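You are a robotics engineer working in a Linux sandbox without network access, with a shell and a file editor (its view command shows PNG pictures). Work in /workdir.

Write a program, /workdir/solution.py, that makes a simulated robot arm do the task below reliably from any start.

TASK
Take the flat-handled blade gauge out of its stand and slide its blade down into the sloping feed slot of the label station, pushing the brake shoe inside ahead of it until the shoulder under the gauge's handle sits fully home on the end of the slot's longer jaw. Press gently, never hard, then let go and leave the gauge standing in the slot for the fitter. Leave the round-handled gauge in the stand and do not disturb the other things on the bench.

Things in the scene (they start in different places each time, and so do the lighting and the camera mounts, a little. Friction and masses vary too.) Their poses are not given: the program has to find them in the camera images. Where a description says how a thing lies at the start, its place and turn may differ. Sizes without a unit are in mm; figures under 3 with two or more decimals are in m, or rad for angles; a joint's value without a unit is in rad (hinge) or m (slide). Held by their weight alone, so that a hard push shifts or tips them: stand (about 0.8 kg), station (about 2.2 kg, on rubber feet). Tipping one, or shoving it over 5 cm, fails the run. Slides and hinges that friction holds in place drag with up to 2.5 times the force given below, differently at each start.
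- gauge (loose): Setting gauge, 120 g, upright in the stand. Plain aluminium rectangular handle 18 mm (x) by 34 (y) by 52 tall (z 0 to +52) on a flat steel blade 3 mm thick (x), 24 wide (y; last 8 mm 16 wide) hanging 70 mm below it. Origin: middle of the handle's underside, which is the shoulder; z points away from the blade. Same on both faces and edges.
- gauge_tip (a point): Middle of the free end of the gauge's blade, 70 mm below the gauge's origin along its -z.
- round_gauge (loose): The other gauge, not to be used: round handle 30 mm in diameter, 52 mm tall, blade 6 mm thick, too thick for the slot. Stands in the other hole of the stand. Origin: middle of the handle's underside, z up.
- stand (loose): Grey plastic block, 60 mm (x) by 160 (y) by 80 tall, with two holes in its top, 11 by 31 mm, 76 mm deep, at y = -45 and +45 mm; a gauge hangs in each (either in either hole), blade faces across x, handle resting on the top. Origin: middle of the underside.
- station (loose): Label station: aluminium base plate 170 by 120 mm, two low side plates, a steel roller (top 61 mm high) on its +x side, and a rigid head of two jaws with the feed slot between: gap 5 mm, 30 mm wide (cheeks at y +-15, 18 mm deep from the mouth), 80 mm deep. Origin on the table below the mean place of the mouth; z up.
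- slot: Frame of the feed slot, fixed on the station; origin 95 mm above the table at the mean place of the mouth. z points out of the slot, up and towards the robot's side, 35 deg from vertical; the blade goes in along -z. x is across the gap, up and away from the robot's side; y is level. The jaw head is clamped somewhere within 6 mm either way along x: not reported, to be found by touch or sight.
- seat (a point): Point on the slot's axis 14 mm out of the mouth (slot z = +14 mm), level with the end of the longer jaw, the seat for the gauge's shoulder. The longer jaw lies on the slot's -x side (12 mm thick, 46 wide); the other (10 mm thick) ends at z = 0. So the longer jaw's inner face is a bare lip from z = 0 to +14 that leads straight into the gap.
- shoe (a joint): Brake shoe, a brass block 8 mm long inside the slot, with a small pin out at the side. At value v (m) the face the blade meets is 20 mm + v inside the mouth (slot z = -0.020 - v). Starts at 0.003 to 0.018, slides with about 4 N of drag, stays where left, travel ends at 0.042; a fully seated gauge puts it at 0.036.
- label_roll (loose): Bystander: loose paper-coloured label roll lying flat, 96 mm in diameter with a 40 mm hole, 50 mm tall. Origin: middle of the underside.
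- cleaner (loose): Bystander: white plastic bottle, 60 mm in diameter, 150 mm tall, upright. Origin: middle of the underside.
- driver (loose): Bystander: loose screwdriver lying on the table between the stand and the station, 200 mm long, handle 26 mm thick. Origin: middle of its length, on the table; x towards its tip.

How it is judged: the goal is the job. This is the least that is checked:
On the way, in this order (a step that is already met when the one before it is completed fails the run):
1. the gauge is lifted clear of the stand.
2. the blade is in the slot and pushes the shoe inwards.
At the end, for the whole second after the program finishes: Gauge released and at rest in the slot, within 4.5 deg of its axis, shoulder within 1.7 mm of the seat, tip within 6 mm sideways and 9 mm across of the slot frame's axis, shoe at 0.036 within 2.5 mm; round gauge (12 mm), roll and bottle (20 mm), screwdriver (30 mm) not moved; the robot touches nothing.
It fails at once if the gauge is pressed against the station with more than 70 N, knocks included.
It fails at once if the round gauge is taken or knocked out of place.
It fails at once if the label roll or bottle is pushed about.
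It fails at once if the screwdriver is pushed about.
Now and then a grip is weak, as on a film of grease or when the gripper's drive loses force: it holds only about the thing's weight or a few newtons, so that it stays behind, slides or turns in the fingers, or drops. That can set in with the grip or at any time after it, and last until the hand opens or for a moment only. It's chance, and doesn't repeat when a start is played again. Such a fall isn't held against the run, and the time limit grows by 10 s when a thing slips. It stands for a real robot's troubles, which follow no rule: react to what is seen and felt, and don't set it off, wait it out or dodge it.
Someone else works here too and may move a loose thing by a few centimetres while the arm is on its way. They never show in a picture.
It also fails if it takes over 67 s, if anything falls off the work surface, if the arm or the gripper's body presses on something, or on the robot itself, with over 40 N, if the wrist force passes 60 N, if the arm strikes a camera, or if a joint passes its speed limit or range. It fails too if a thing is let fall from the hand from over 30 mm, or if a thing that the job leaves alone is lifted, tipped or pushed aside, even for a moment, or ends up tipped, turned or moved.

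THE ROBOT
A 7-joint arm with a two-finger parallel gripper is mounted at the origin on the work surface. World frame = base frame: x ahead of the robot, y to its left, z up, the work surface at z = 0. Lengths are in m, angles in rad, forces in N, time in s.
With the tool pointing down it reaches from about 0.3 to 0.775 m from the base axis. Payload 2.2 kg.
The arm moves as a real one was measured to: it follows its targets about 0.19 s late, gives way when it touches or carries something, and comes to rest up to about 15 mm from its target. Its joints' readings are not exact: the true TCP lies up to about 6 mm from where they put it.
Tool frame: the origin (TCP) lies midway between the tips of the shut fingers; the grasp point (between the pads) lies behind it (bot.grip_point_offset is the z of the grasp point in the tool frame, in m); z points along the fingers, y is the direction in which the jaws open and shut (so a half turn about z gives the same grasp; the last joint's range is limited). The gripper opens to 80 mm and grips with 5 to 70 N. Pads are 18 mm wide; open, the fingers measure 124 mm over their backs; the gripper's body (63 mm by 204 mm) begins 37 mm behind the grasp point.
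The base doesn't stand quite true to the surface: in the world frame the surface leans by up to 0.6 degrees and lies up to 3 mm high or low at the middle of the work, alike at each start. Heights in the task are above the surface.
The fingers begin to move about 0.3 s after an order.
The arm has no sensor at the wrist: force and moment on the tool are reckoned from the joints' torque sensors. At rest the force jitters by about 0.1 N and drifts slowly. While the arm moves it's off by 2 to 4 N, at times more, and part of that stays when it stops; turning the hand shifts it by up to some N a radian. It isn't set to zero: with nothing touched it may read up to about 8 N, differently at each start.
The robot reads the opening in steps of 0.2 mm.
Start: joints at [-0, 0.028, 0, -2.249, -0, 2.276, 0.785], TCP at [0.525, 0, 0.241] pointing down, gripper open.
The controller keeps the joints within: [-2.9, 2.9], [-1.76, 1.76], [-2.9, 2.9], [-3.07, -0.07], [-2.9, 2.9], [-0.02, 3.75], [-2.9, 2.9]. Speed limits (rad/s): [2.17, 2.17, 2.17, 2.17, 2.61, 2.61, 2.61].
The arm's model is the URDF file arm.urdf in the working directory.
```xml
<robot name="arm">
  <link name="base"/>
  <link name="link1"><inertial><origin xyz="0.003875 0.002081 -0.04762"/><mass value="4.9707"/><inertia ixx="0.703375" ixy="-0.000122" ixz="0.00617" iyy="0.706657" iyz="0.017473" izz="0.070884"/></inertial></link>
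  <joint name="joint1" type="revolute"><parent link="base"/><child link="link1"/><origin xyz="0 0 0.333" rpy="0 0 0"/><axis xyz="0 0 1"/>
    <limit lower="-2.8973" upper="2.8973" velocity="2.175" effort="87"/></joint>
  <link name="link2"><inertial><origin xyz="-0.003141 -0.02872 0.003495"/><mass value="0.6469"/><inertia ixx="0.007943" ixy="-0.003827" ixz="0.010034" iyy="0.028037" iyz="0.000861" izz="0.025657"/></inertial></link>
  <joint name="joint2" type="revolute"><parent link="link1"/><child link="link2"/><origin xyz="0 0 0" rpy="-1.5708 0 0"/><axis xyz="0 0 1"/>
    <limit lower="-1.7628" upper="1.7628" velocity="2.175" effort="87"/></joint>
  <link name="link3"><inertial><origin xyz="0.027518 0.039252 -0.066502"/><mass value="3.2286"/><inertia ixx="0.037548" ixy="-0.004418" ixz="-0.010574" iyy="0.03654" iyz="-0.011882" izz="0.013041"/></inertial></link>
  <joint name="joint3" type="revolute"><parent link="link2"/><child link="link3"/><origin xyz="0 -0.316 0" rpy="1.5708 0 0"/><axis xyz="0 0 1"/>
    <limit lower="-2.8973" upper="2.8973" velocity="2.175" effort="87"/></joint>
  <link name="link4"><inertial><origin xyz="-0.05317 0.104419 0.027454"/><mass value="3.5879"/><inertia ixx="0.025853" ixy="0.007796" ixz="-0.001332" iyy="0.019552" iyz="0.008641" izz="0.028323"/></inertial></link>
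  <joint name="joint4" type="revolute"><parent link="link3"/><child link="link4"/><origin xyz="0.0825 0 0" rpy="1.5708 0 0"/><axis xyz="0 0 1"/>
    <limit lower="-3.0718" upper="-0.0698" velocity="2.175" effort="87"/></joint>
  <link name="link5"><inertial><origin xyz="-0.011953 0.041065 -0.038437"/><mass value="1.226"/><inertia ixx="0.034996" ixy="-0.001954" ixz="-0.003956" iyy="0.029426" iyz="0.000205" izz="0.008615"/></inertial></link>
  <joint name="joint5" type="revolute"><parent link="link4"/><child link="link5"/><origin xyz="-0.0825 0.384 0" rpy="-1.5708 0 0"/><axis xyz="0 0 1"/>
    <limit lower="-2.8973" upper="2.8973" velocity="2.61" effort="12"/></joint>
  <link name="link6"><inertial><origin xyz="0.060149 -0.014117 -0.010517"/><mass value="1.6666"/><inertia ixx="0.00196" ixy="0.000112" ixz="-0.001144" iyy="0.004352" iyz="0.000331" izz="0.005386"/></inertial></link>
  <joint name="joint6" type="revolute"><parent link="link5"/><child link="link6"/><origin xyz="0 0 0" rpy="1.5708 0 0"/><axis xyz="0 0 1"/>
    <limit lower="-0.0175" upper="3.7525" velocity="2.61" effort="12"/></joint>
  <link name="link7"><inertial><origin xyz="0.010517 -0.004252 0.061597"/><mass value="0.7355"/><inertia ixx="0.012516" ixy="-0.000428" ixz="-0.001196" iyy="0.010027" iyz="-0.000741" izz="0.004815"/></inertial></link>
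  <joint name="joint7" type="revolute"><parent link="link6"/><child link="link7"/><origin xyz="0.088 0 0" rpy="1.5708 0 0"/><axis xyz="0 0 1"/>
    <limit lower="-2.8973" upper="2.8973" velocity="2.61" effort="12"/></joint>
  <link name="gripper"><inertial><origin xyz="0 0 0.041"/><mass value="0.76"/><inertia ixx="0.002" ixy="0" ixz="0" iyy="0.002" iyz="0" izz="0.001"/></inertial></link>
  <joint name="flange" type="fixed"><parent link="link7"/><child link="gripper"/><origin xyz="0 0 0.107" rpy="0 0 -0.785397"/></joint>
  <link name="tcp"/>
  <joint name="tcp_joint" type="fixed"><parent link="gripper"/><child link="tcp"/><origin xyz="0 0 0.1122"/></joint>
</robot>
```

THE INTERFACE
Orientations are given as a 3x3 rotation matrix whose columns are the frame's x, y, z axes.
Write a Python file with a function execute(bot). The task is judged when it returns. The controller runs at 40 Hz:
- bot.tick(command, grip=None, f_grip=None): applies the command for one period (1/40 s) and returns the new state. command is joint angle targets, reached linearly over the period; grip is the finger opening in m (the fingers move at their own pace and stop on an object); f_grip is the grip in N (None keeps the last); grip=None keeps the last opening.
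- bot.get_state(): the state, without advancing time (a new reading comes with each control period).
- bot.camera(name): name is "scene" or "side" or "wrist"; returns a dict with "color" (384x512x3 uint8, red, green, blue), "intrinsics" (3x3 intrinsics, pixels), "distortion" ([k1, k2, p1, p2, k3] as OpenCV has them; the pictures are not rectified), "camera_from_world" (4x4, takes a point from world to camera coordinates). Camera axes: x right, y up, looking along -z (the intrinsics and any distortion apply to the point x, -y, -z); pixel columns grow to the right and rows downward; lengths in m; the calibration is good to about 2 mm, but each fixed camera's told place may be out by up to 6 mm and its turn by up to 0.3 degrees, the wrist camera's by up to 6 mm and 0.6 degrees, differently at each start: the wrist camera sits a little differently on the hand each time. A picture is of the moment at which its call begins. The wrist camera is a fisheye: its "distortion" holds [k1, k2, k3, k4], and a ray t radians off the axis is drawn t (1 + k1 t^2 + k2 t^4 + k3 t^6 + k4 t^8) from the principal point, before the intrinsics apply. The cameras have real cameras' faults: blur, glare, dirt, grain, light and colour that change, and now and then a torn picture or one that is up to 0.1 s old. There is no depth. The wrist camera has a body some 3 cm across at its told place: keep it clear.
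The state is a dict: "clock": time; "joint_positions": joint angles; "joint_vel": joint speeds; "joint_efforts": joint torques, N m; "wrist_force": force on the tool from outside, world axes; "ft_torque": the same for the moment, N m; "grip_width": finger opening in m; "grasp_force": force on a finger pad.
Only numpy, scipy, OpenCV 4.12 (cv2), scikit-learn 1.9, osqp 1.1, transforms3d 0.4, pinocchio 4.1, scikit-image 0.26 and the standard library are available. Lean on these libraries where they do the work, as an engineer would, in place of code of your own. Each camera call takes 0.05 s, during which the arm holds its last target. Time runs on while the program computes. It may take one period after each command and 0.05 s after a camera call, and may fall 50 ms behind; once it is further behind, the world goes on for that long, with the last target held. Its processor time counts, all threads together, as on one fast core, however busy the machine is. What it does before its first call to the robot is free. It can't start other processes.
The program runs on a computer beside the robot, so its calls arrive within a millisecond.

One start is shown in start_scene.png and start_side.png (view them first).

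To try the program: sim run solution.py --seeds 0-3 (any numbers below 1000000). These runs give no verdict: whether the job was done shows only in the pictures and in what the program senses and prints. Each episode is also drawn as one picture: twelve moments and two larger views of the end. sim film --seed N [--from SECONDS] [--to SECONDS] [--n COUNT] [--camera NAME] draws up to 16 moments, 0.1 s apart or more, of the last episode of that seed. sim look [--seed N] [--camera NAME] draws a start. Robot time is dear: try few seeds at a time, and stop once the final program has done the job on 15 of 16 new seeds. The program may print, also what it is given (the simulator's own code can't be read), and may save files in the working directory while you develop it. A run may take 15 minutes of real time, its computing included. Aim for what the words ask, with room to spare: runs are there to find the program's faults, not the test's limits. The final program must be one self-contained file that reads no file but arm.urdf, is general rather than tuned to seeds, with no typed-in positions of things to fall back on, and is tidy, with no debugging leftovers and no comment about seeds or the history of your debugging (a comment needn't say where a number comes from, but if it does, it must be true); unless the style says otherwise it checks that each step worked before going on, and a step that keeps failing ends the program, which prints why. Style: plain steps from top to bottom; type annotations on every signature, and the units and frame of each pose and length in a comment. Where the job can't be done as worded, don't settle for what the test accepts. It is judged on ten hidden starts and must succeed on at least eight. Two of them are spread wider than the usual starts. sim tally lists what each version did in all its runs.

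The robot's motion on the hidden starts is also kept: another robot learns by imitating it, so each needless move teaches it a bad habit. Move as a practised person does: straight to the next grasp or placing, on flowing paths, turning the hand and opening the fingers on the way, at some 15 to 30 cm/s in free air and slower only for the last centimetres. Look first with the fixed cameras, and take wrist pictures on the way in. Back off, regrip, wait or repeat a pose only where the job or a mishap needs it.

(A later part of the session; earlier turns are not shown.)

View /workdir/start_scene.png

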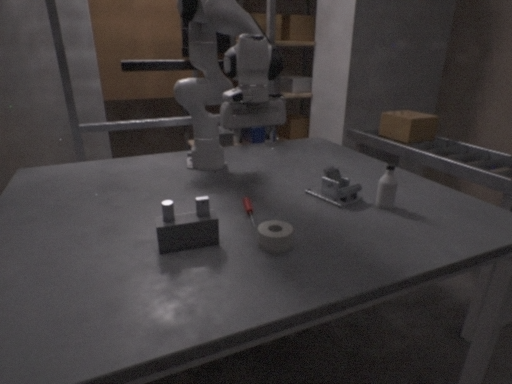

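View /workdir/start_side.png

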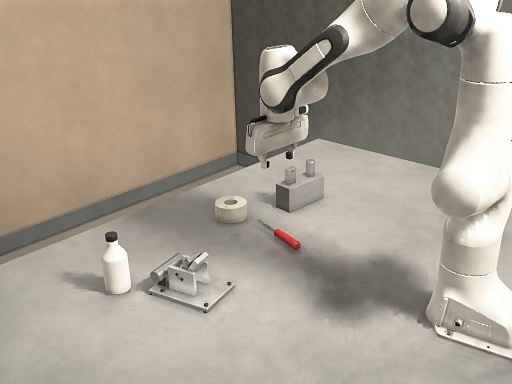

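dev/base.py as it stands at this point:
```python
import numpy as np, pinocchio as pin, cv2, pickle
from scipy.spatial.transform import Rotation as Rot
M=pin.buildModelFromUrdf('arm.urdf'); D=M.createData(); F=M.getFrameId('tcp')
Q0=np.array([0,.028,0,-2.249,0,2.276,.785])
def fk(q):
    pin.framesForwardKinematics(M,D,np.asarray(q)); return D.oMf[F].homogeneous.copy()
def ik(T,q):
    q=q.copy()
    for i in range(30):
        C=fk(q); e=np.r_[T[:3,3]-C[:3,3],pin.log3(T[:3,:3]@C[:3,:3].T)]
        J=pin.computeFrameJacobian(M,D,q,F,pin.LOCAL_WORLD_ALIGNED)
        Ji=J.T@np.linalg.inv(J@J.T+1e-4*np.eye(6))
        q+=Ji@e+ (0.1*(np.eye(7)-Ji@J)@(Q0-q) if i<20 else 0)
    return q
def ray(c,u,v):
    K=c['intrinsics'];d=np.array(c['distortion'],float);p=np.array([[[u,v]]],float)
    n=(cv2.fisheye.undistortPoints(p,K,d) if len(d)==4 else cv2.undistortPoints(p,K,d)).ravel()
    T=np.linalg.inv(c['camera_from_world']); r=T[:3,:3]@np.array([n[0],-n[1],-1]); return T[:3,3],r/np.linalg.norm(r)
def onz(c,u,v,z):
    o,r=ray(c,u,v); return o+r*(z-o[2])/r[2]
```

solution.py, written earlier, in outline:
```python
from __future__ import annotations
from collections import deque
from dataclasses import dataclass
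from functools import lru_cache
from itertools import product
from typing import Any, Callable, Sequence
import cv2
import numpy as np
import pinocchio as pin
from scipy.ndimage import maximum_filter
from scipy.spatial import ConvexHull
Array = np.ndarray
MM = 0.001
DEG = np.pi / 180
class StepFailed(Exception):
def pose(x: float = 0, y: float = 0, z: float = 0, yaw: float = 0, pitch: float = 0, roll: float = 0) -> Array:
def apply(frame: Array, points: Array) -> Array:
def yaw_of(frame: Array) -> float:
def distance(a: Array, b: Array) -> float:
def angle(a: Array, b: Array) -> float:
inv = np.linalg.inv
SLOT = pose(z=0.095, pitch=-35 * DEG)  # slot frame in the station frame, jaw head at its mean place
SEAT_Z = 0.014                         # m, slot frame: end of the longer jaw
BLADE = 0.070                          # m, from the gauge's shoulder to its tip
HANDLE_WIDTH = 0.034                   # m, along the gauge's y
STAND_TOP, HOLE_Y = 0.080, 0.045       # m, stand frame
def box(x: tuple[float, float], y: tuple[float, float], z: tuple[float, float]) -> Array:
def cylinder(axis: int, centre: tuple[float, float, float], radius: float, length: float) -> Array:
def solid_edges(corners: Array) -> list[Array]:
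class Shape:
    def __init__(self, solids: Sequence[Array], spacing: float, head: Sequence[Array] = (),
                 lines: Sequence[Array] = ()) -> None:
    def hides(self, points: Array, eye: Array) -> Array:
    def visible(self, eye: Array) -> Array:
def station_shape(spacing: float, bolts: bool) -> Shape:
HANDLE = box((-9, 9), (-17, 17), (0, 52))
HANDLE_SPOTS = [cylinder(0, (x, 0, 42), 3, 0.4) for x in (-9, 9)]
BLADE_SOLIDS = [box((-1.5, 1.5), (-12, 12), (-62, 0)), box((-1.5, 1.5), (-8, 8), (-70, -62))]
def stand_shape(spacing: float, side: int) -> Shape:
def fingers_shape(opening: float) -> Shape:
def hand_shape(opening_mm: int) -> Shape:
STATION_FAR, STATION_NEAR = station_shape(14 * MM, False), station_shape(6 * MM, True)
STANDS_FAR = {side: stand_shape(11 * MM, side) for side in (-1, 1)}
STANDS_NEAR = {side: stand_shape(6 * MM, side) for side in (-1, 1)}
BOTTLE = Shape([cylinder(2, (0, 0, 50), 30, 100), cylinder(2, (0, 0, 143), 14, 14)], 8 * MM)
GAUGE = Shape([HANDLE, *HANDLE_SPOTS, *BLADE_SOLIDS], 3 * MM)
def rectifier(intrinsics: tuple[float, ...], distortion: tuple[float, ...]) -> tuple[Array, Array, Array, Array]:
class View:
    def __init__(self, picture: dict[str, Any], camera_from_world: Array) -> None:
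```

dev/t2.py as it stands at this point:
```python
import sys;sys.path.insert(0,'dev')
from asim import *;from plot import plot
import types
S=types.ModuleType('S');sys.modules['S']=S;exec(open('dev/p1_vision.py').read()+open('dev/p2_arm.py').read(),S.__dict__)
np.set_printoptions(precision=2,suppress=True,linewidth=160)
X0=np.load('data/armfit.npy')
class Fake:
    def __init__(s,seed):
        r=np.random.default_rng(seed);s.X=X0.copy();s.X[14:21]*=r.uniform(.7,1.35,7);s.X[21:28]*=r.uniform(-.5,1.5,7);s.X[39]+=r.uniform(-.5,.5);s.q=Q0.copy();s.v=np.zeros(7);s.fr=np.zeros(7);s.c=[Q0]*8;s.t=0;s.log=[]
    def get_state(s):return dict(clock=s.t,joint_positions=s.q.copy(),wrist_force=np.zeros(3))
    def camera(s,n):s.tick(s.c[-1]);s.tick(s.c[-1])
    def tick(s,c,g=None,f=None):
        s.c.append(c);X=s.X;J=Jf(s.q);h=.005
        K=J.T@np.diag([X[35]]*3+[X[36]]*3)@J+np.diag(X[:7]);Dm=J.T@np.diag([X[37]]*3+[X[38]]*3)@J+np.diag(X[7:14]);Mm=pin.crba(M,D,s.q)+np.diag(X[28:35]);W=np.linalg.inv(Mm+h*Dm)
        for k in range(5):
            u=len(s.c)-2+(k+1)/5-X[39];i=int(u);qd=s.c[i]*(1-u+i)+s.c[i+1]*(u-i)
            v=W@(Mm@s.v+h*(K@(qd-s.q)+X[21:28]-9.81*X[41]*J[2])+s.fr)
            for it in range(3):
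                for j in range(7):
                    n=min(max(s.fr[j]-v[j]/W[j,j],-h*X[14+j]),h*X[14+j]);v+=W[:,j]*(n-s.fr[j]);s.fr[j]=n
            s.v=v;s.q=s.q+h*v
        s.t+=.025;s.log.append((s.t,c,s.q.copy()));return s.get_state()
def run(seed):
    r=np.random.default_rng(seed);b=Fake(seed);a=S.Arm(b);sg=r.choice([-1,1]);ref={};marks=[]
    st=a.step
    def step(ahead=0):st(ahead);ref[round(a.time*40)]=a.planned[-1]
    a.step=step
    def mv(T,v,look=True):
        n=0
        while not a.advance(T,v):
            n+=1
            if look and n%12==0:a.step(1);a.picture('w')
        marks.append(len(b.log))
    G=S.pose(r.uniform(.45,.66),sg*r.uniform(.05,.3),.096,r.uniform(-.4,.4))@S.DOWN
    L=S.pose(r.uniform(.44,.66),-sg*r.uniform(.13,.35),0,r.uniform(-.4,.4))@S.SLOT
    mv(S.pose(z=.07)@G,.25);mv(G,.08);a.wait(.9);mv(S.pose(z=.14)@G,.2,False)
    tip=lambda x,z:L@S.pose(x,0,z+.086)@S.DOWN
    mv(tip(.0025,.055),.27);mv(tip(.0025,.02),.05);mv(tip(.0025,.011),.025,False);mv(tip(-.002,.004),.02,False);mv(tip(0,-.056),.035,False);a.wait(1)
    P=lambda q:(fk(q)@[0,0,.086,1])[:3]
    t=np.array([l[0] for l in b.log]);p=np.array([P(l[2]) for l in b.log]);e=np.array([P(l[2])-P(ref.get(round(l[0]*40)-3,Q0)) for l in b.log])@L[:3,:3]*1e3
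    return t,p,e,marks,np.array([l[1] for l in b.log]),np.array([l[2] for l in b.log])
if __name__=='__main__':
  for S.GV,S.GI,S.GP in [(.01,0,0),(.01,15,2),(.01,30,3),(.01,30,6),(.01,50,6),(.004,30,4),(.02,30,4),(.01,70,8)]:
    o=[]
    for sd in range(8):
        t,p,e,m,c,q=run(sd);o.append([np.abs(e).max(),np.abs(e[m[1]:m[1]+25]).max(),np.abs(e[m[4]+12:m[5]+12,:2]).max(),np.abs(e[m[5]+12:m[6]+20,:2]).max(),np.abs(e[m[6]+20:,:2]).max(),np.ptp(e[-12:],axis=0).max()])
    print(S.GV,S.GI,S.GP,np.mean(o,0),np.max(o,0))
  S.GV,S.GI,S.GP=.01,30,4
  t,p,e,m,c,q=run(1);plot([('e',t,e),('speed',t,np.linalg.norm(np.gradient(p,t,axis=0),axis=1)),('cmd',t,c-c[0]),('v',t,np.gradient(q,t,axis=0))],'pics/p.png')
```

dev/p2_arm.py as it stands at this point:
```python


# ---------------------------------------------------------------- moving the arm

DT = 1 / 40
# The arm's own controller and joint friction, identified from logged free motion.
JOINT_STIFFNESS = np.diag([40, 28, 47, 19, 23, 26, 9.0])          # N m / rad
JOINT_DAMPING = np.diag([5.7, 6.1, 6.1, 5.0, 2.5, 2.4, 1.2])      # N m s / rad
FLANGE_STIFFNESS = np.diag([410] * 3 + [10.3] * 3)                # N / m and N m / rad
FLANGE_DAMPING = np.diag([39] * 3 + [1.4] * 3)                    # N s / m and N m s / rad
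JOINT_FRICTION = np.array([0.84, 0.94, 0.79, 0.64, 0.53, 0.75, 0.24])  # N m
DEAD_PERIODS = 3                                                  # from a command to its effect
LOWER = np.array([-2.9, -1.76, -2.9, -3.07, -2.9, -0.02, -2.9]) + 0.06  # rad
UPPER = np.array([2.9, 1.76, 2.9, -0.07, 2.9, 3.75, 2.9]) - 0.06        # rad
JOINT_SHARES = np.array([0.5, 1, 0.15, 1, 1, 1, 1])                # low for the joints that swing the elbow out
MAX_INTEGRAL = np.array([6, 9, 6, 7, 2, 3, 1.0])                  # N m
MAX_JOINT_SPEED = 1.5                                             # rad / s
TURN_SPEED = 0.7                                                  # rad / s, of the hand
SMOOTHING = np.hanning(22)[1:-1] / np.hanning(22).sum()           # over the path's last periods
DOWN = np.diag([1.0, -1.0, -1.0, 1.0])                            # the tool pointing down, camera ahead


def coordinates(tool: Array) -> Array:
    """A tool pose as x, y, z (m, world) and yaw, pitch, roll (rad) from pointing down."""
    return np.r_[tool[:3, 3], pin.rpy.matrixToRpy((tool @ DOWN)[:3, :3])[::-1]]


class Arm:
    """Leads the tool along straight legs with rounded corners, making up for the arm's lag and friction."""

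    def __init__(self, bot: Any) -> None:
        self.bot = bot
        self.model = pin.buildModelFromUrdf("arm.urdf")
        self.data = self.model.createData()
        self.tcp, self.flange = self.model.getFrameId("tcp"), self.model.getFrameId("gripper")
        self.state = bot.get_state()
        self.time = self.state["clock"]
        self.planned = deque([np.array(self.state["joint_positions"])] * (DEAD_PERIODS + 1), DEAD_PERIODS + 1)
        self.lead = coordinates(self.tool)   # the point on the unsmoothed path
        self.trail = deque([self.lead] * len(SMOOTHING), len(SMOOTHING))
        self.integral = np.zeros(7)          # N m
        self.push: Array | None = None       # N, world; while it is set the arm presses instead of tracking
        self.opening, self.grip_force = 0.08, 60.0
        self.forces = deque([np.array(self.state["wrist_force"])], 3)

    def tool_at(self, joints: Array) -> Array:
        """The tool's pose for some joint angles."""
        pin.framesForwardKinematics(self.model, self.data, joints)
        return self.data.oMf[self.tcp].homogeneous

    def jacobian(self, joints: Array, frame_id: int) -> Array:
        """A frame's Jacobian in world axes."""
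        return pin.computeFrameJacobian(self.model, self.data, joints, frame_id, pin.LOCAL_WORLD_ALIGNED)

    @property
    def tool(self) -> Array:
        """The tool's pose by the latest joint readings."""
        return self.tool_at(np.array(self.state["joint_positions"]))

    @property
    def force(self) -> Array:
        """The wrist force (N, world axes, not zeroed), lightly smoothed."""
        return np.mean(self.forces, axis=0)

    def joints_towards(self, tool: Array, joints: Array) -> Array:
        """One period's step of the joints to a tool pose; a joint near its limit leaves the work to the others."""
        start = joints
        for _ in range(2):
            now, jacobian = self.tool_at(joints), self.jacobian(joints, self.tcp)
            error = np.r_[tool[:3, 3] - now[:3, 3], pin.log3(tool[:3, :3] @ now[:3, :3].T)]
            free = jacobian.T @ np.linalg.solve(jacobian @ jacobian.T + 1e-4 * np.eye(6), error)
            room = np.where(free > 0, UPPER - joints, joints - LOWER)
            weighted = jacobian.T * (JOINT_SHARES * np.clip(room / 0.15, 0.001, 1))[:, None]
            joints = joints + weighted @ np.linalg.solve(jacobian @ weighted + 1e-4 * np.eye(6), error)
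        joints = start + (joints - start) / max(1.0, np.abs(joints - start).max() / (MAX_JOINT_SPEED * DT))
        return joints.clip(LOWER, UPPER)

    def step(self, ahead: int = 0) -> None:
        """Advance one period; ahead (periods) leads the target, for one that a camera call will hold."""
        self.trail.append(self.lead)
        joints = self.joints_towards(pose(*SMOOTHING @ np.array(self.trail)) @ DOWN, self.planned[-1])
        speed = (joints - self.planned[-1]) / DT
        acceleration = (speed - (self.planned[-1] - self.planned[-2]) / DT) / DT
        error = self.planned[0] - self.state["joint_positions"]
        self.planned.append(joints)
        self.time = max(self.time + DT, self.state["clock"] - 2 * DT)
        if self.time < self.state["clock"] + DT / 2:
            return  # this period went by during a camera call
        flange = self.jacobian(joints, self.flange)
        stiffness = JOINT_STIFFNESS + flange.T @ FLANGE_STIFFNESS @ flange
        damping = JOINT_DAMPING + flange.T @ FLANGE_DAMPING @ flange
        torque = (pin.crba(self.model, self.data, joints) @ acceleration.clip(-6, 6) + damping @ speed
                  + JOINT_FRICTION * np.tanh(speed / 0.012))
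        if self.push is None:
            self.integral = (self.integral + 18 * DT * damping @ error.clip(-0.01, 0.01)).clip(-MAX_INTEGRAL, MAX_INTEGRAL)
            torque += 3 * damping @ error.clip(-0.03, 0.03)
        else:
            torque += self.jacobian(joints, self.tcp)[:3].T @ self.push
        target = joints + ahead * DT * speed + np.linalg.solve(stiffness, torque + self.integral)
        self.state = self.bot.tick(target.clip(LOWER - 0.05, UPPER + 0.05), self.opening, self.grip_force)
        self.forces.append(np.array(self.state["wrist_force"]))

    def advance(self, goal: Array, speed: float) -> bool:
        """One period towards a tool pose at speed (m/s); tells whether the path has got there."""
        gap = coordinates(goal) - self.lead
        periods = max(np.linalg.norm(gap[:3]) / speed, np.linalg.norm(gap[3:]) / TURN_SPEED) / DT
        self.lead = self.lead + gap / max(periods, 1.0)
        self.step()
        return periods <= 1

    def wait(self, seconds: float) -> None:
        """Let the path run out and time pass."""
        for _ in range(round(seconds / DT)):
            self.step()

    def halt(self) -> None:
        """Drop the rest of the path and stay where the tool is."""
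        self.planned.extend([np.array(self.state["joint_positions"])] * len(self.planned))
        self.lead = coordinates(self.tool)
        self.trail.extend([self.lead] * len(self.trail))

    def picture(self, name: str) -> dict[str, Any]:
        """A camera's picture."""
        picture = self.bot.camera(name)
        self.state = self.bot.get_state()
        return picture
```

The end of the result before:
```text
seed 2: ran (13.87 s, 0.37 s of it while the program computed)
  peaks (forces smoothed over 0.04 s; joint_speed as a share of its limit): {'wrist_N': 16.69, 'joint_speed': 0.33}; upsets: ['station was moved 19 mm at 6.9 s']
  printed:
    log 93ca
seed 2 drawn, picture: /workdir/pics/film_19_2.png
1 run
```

```bash
cd /workdir; python3 dev/show.py 93ca
```

View /workdir/pics/film_19_2.png

View /workdir/pics/m.png

View /workdir/pics/p.png

```text
0.00 
0.31 
0.84 
1.14 | STANDS_NEAR[-1] 0.46 [ 548.4 -196.5    1.8] [ -0.4   0.2 -16.2] | GAUGE 0.47 [ 536.  -238.8   82.1] [ -0.5   0.2 -19.5] in tool [  38.7 -162.2 -129.9] [  1.   -5.8 -14. ]
1.42 | STANDS_NEAR[-1] 0.41 [ 545.  -198.3   -0.3] [ -1.4   0.1 -16. ] | GAUGE 0.37 [ 533.5 -239.5   80.7] [ -1.4   0.  -18.1] in tool [  43.7 -103.9 -114.3] [  0.1 -10.5  -8.1]
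1.69 | STANDS_NEAR[-1] 0.38 [ 543.2 -199.    -1. ] [ -1.8  -0.4 -15.7] | GAUGE 0.33 [ 530.8 -238.5   80.4] [ -1.7  -0.4 -15.7] in tool [  38.   -43.1 -100.4] [ -1.2 -15.4  -0.4]
1.97 | STANDS_NEAR[-1] 0.51 [ 541.5 -196.     0.2] [ -1.2   0.2 -15.6] | GAUGE 0.41 [ 529.2 -237.8   80.9] [ -1.2   0.2 -16.5] in tool [ 25.7   0.9 -84.3] [ -0.2 -17.8   1.4]
2.27 | STANDS_NEAR[-1] 0.55 [ 541.9 -195.     0.9] [ -0.8   0.4 -15.6] | GAUGE 0.57 [ 529.8 -237.2   80.9] [ -0.8   0.4 -15.8] in tool [ 20.9   1.1 -61.7] [  0.2 -17.4   1.3]
4.14 | GAUGE 0.64 [ 531.2 -236.   168.4] [ -0.4  -0.2 -15.9] in tool [  8.5   0.1 -18.6] [  0.3 -18.6   0.1]
4.42 | GAUGE 0.65 [ 529.3 -230.2  214. ] [ -0.1  -1.2 -15.8] in tool [  8.3   0.  -19.1] [  0.5 -19.1   0.1]
4.72 | GAUGE 0.65 [ 536.6 -167.4  213.6] [ -0.1  -6.1 -15.9] in tool [  8.4  -0.  -18.8] [  0.6 -19.1   0.1]
4.99 | GAUGE 0.66 [ 542.6 -105.   212.6] [ -0.1 -11.3 -16.1] in tool [  8.3  -0.  -18.5] [  0.6 -19.2   0.1]
5.27 | GAUGE 0.55 [549.7 -45.8 210.2] [  0.2 -16.3 -16.3] in tool [  8.4   0.1 -18.2] [  0.8 -19.4   0.1]
5.54 | GAUGE 0.61 [556.7  16.7 206.5] [ -0.  -21.1 -16.4] in tool [  8.3   0.  -18.1] [  0.7 -19.3   0.1]| STATION_NEAR 0.44 [629.8 172.1  -3.5] [  0.7  -0.6 -13.9] h-4.7
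5.84 | GAUGE 0.67 [562.7  82.9 204.2] [ -0.1 -26.3 -16.4] in tool [  8.3  -0.  -18. ] [  0.7 -19.2   0.1]| STATION_NEAR 0.52 [632.8 170.7  -2. ] [ -0.4  -1.  -13.9] h-4.2
6.12 | GAUGE 0.64 [561.3 145.4 198.5] [  0.1 -31.9 -15.1] in tool [  8.2  -0.1 -18.2] [  0.7 -19.3   0.1]| STATION_NEAR 0.48 [635.2 171.    0.2] [ -0.5  -1.1 -14. ] h-5.2
6.39 | GAUGE 0.64 [563.2 187.4 192.5] [ -0.7 -35.9 -13.7] in tool [  8.1  -0.1 -18.3] [  0.7 -19.4   0.1]| STATION_NEAR 0.60 [636.7 169.8   1.5] [ -0.9  -1.1 -14.4] h-5.1
6.67 | GAUGE 0.64 [571.4 184.7 185. ] [ -0.7 -36.2 -13.9] in tool [  8.1  -0.1 -18.3] [  0.7 -19.5   0.1]| STATION_NEAR 0.60 [636.6 169.4   0.9] [ -0.8  -1.1 -14.5] h-4.5
10.72 | GAUGE 0.24 [627.9 166.3  97.8] [ -1.7 -35.9 -14.3] in tool [  8.1  -0.3 -18.4] [  0.6 -19.9   0.1]| STATION_NEAR 0.54 [652.1 161.    1.3] [ -0.9  -1.4 -14.3] h-4.7
12.52
```

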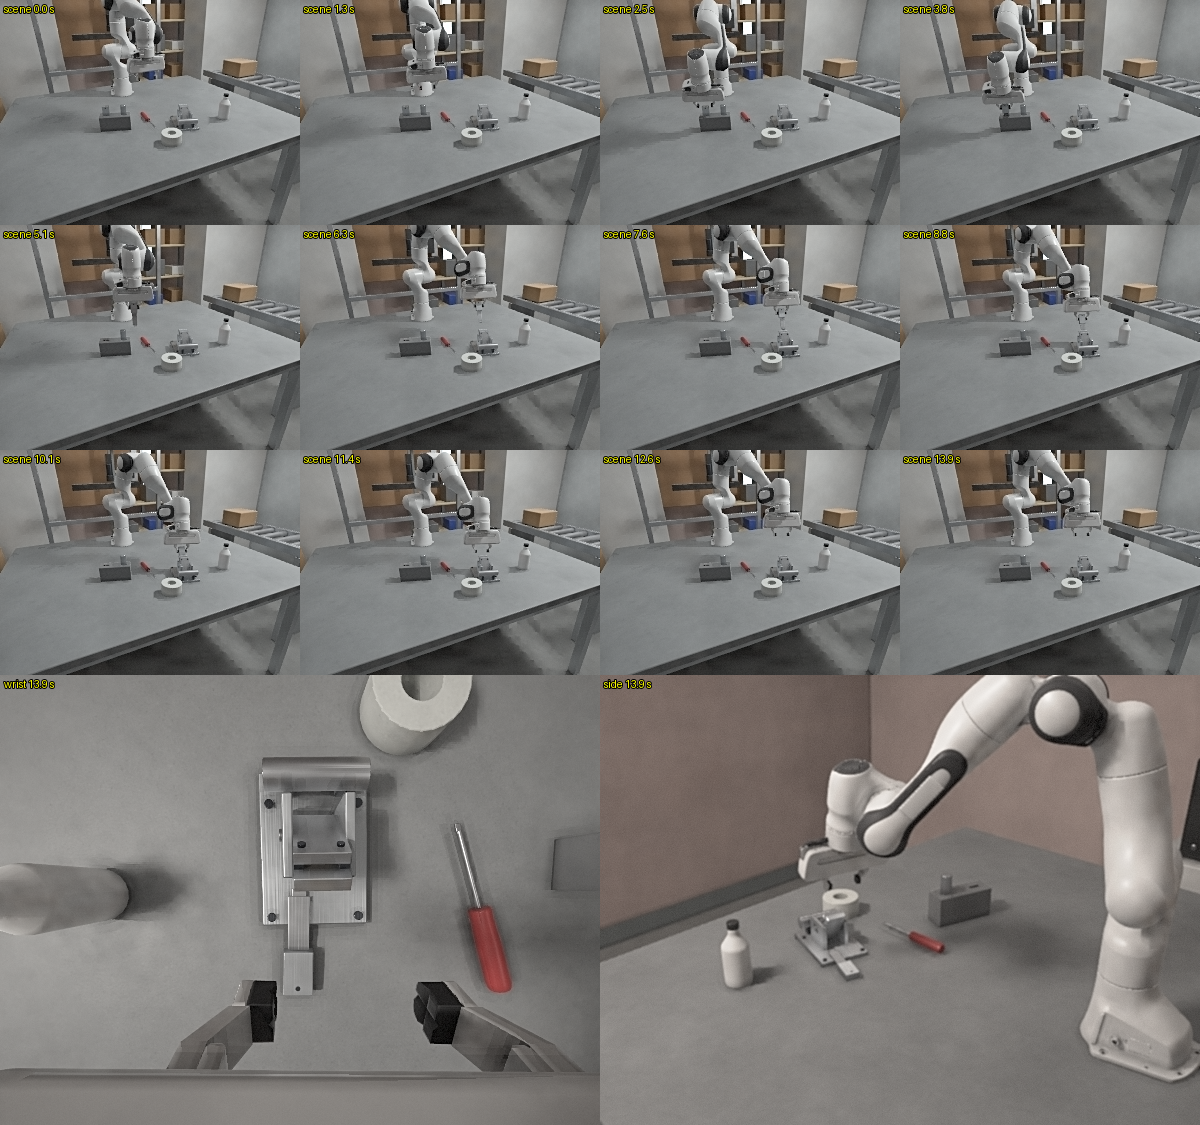

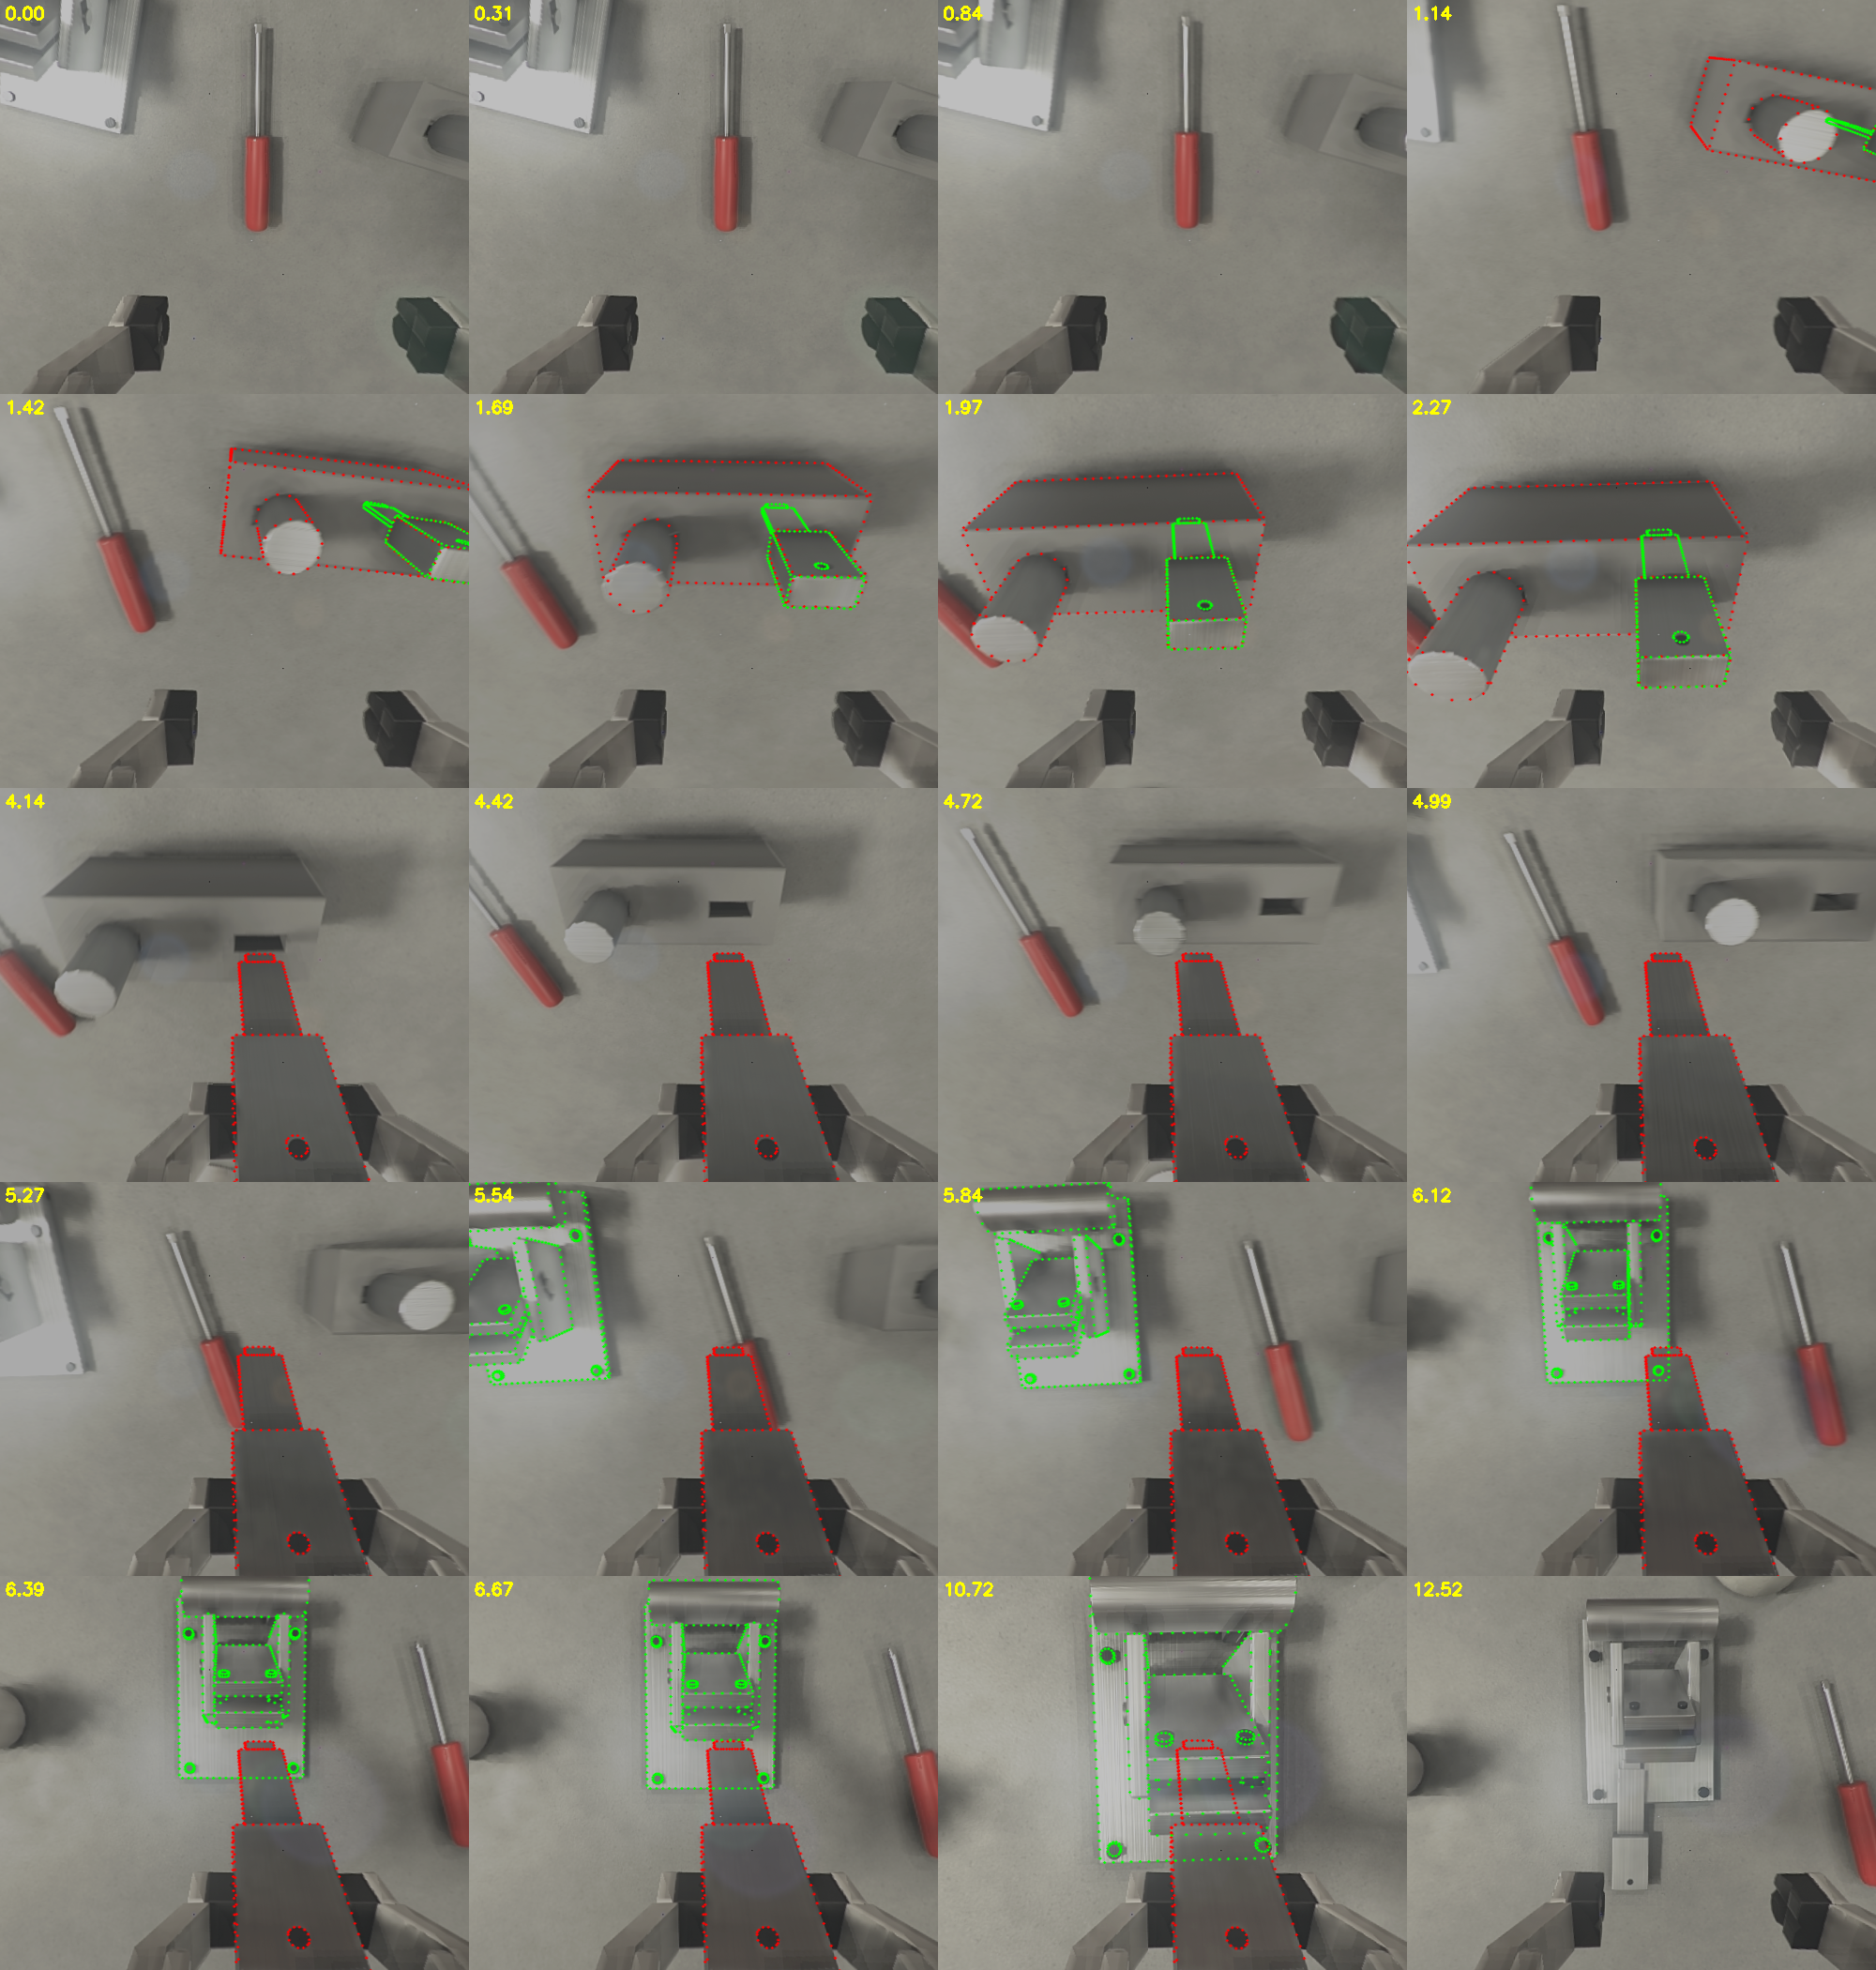

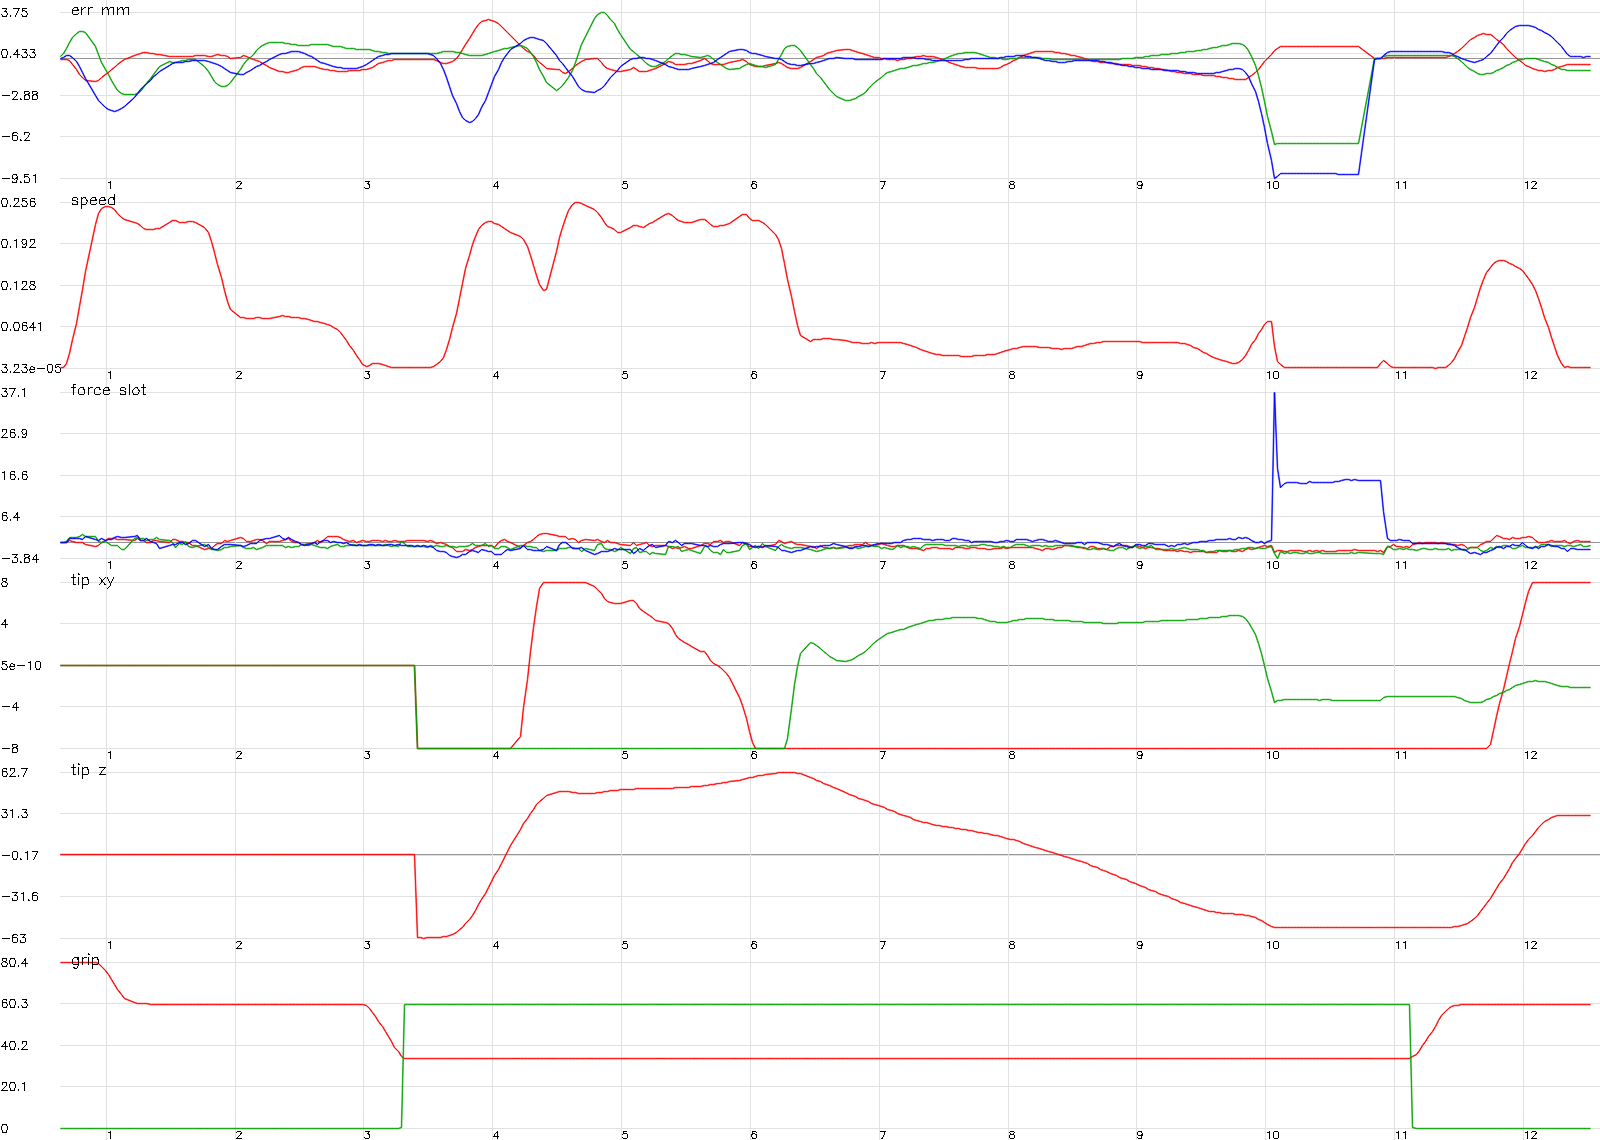

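```bash
cd /workdir; python3 - <<'E'
import sys;sys.path.insert(0,'dev');sys.path.insert(0,'.')
from base import *;import solution as S
np.set_printoptions(precision=2,suppress=True)
R=pickle.load(open('data/run_93ca.pkl','rb'))
for i,(tt,n,c) in enumerate(R['pics']):
    if n=='wrist' and (1.9<tt<2.5 or 4<tt<7):
        x=[x for x in R['fits'] if x[0]==i and x[1]=='GAUGE'][-1];v=S.View(c,c['camera_from_world']);v.projection,v.eye=x[5],x[6];o=[]
        for z in (41,42,42.5,43,43.5,44):
            for r in (2.6,3,3.3):
                G=S.Shape([S.HANDLE,S.cylinder(0,(9,0,z),r,.4),*S.BLADE_SOLIDS],.003);f=S.fit(G,v,S.Fit(x[2]),(1,1,1,.5,1,.5,0),(4,3));o.append((round(f.score,3),z,r))
        print(round(tt,2),sorted(o)[-3:])
E
python3 - <<'E'
s=open('dev/p2_arm.py').read()
s=s.replace('''        self.push: Array | None = None       # N, world; while it is set the arm presses instead of tracking
''','')
s=s.replace('''        if self.push is None:
            self.integral = (self.integral + 18 * DT * damping @ error.clip(-0.01, 0.01)).clip(-MAX_INTEGRAL, MAX_INTEGRAL)
            torque += 3 * damping @ error.clip(-0.03, 0.03)
        else:
            torque += self.jacobian(joints, self.tcp)[:3].T @ self.push
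''','''        self.integral = (self.integral + 18 * DT * damping @ error.clip(-0.01, 0.01)).clip(-MAX_INTEGRAL, MAX_INTEGRAL)
        torque += 3 * damping @ error.clip(-0.03, 0.03)
''')
open('dev/p2_arm.py','w').write(s)
E
```

```text
1.97 [(0.385, 44, 2.6), (0.388, 43.5, 3), (0.391, 43.5, 2.6)]
2.27 [(0.456, 44, 2.6), (0.461, 43.5, 3), (0.464, 44, 3)]
4.14 [(0.644, 42.5, 2.6), (0.646, 42.5, 3.3), (0.653, 43, 3)]
4.42 [(0.657, 42.5, 3), (0.658, 43, 3.3), (0.669, 43, 3)]
4.72 [(0.651, 43, 3.3), (0.659, 43, 3), (0.67, 42.5, 3)]
4.99 [(0.659, 42, 2.6), (0.665, 42, 3), (0.673, 42.5, 3)]
5.27 [(0.546, 42, 3.3), (0.568, 42.5, 3), (0.57, 42, 3)]
5.54 [(0.59, 42, 3.3), (0.59, 42.5, 3), (0.594, 42, 3)]
5.84 [(0.655, 42, 2.6), (0.661, 42, 3), (0.664, 42.5, 3)]
6.12 [(0.633, 42, 3.3), (0.638, 42, 3), (0.651, 42.5, 3)]
6.39 [(0.63, 42, 3), (0.631, 42.5, 3.3), (0.64, 42.5, 3)]
6.67 [(0.609, 42.5, 3), (0.616, 42, 3.3), (0.63, 42, 3)]
```

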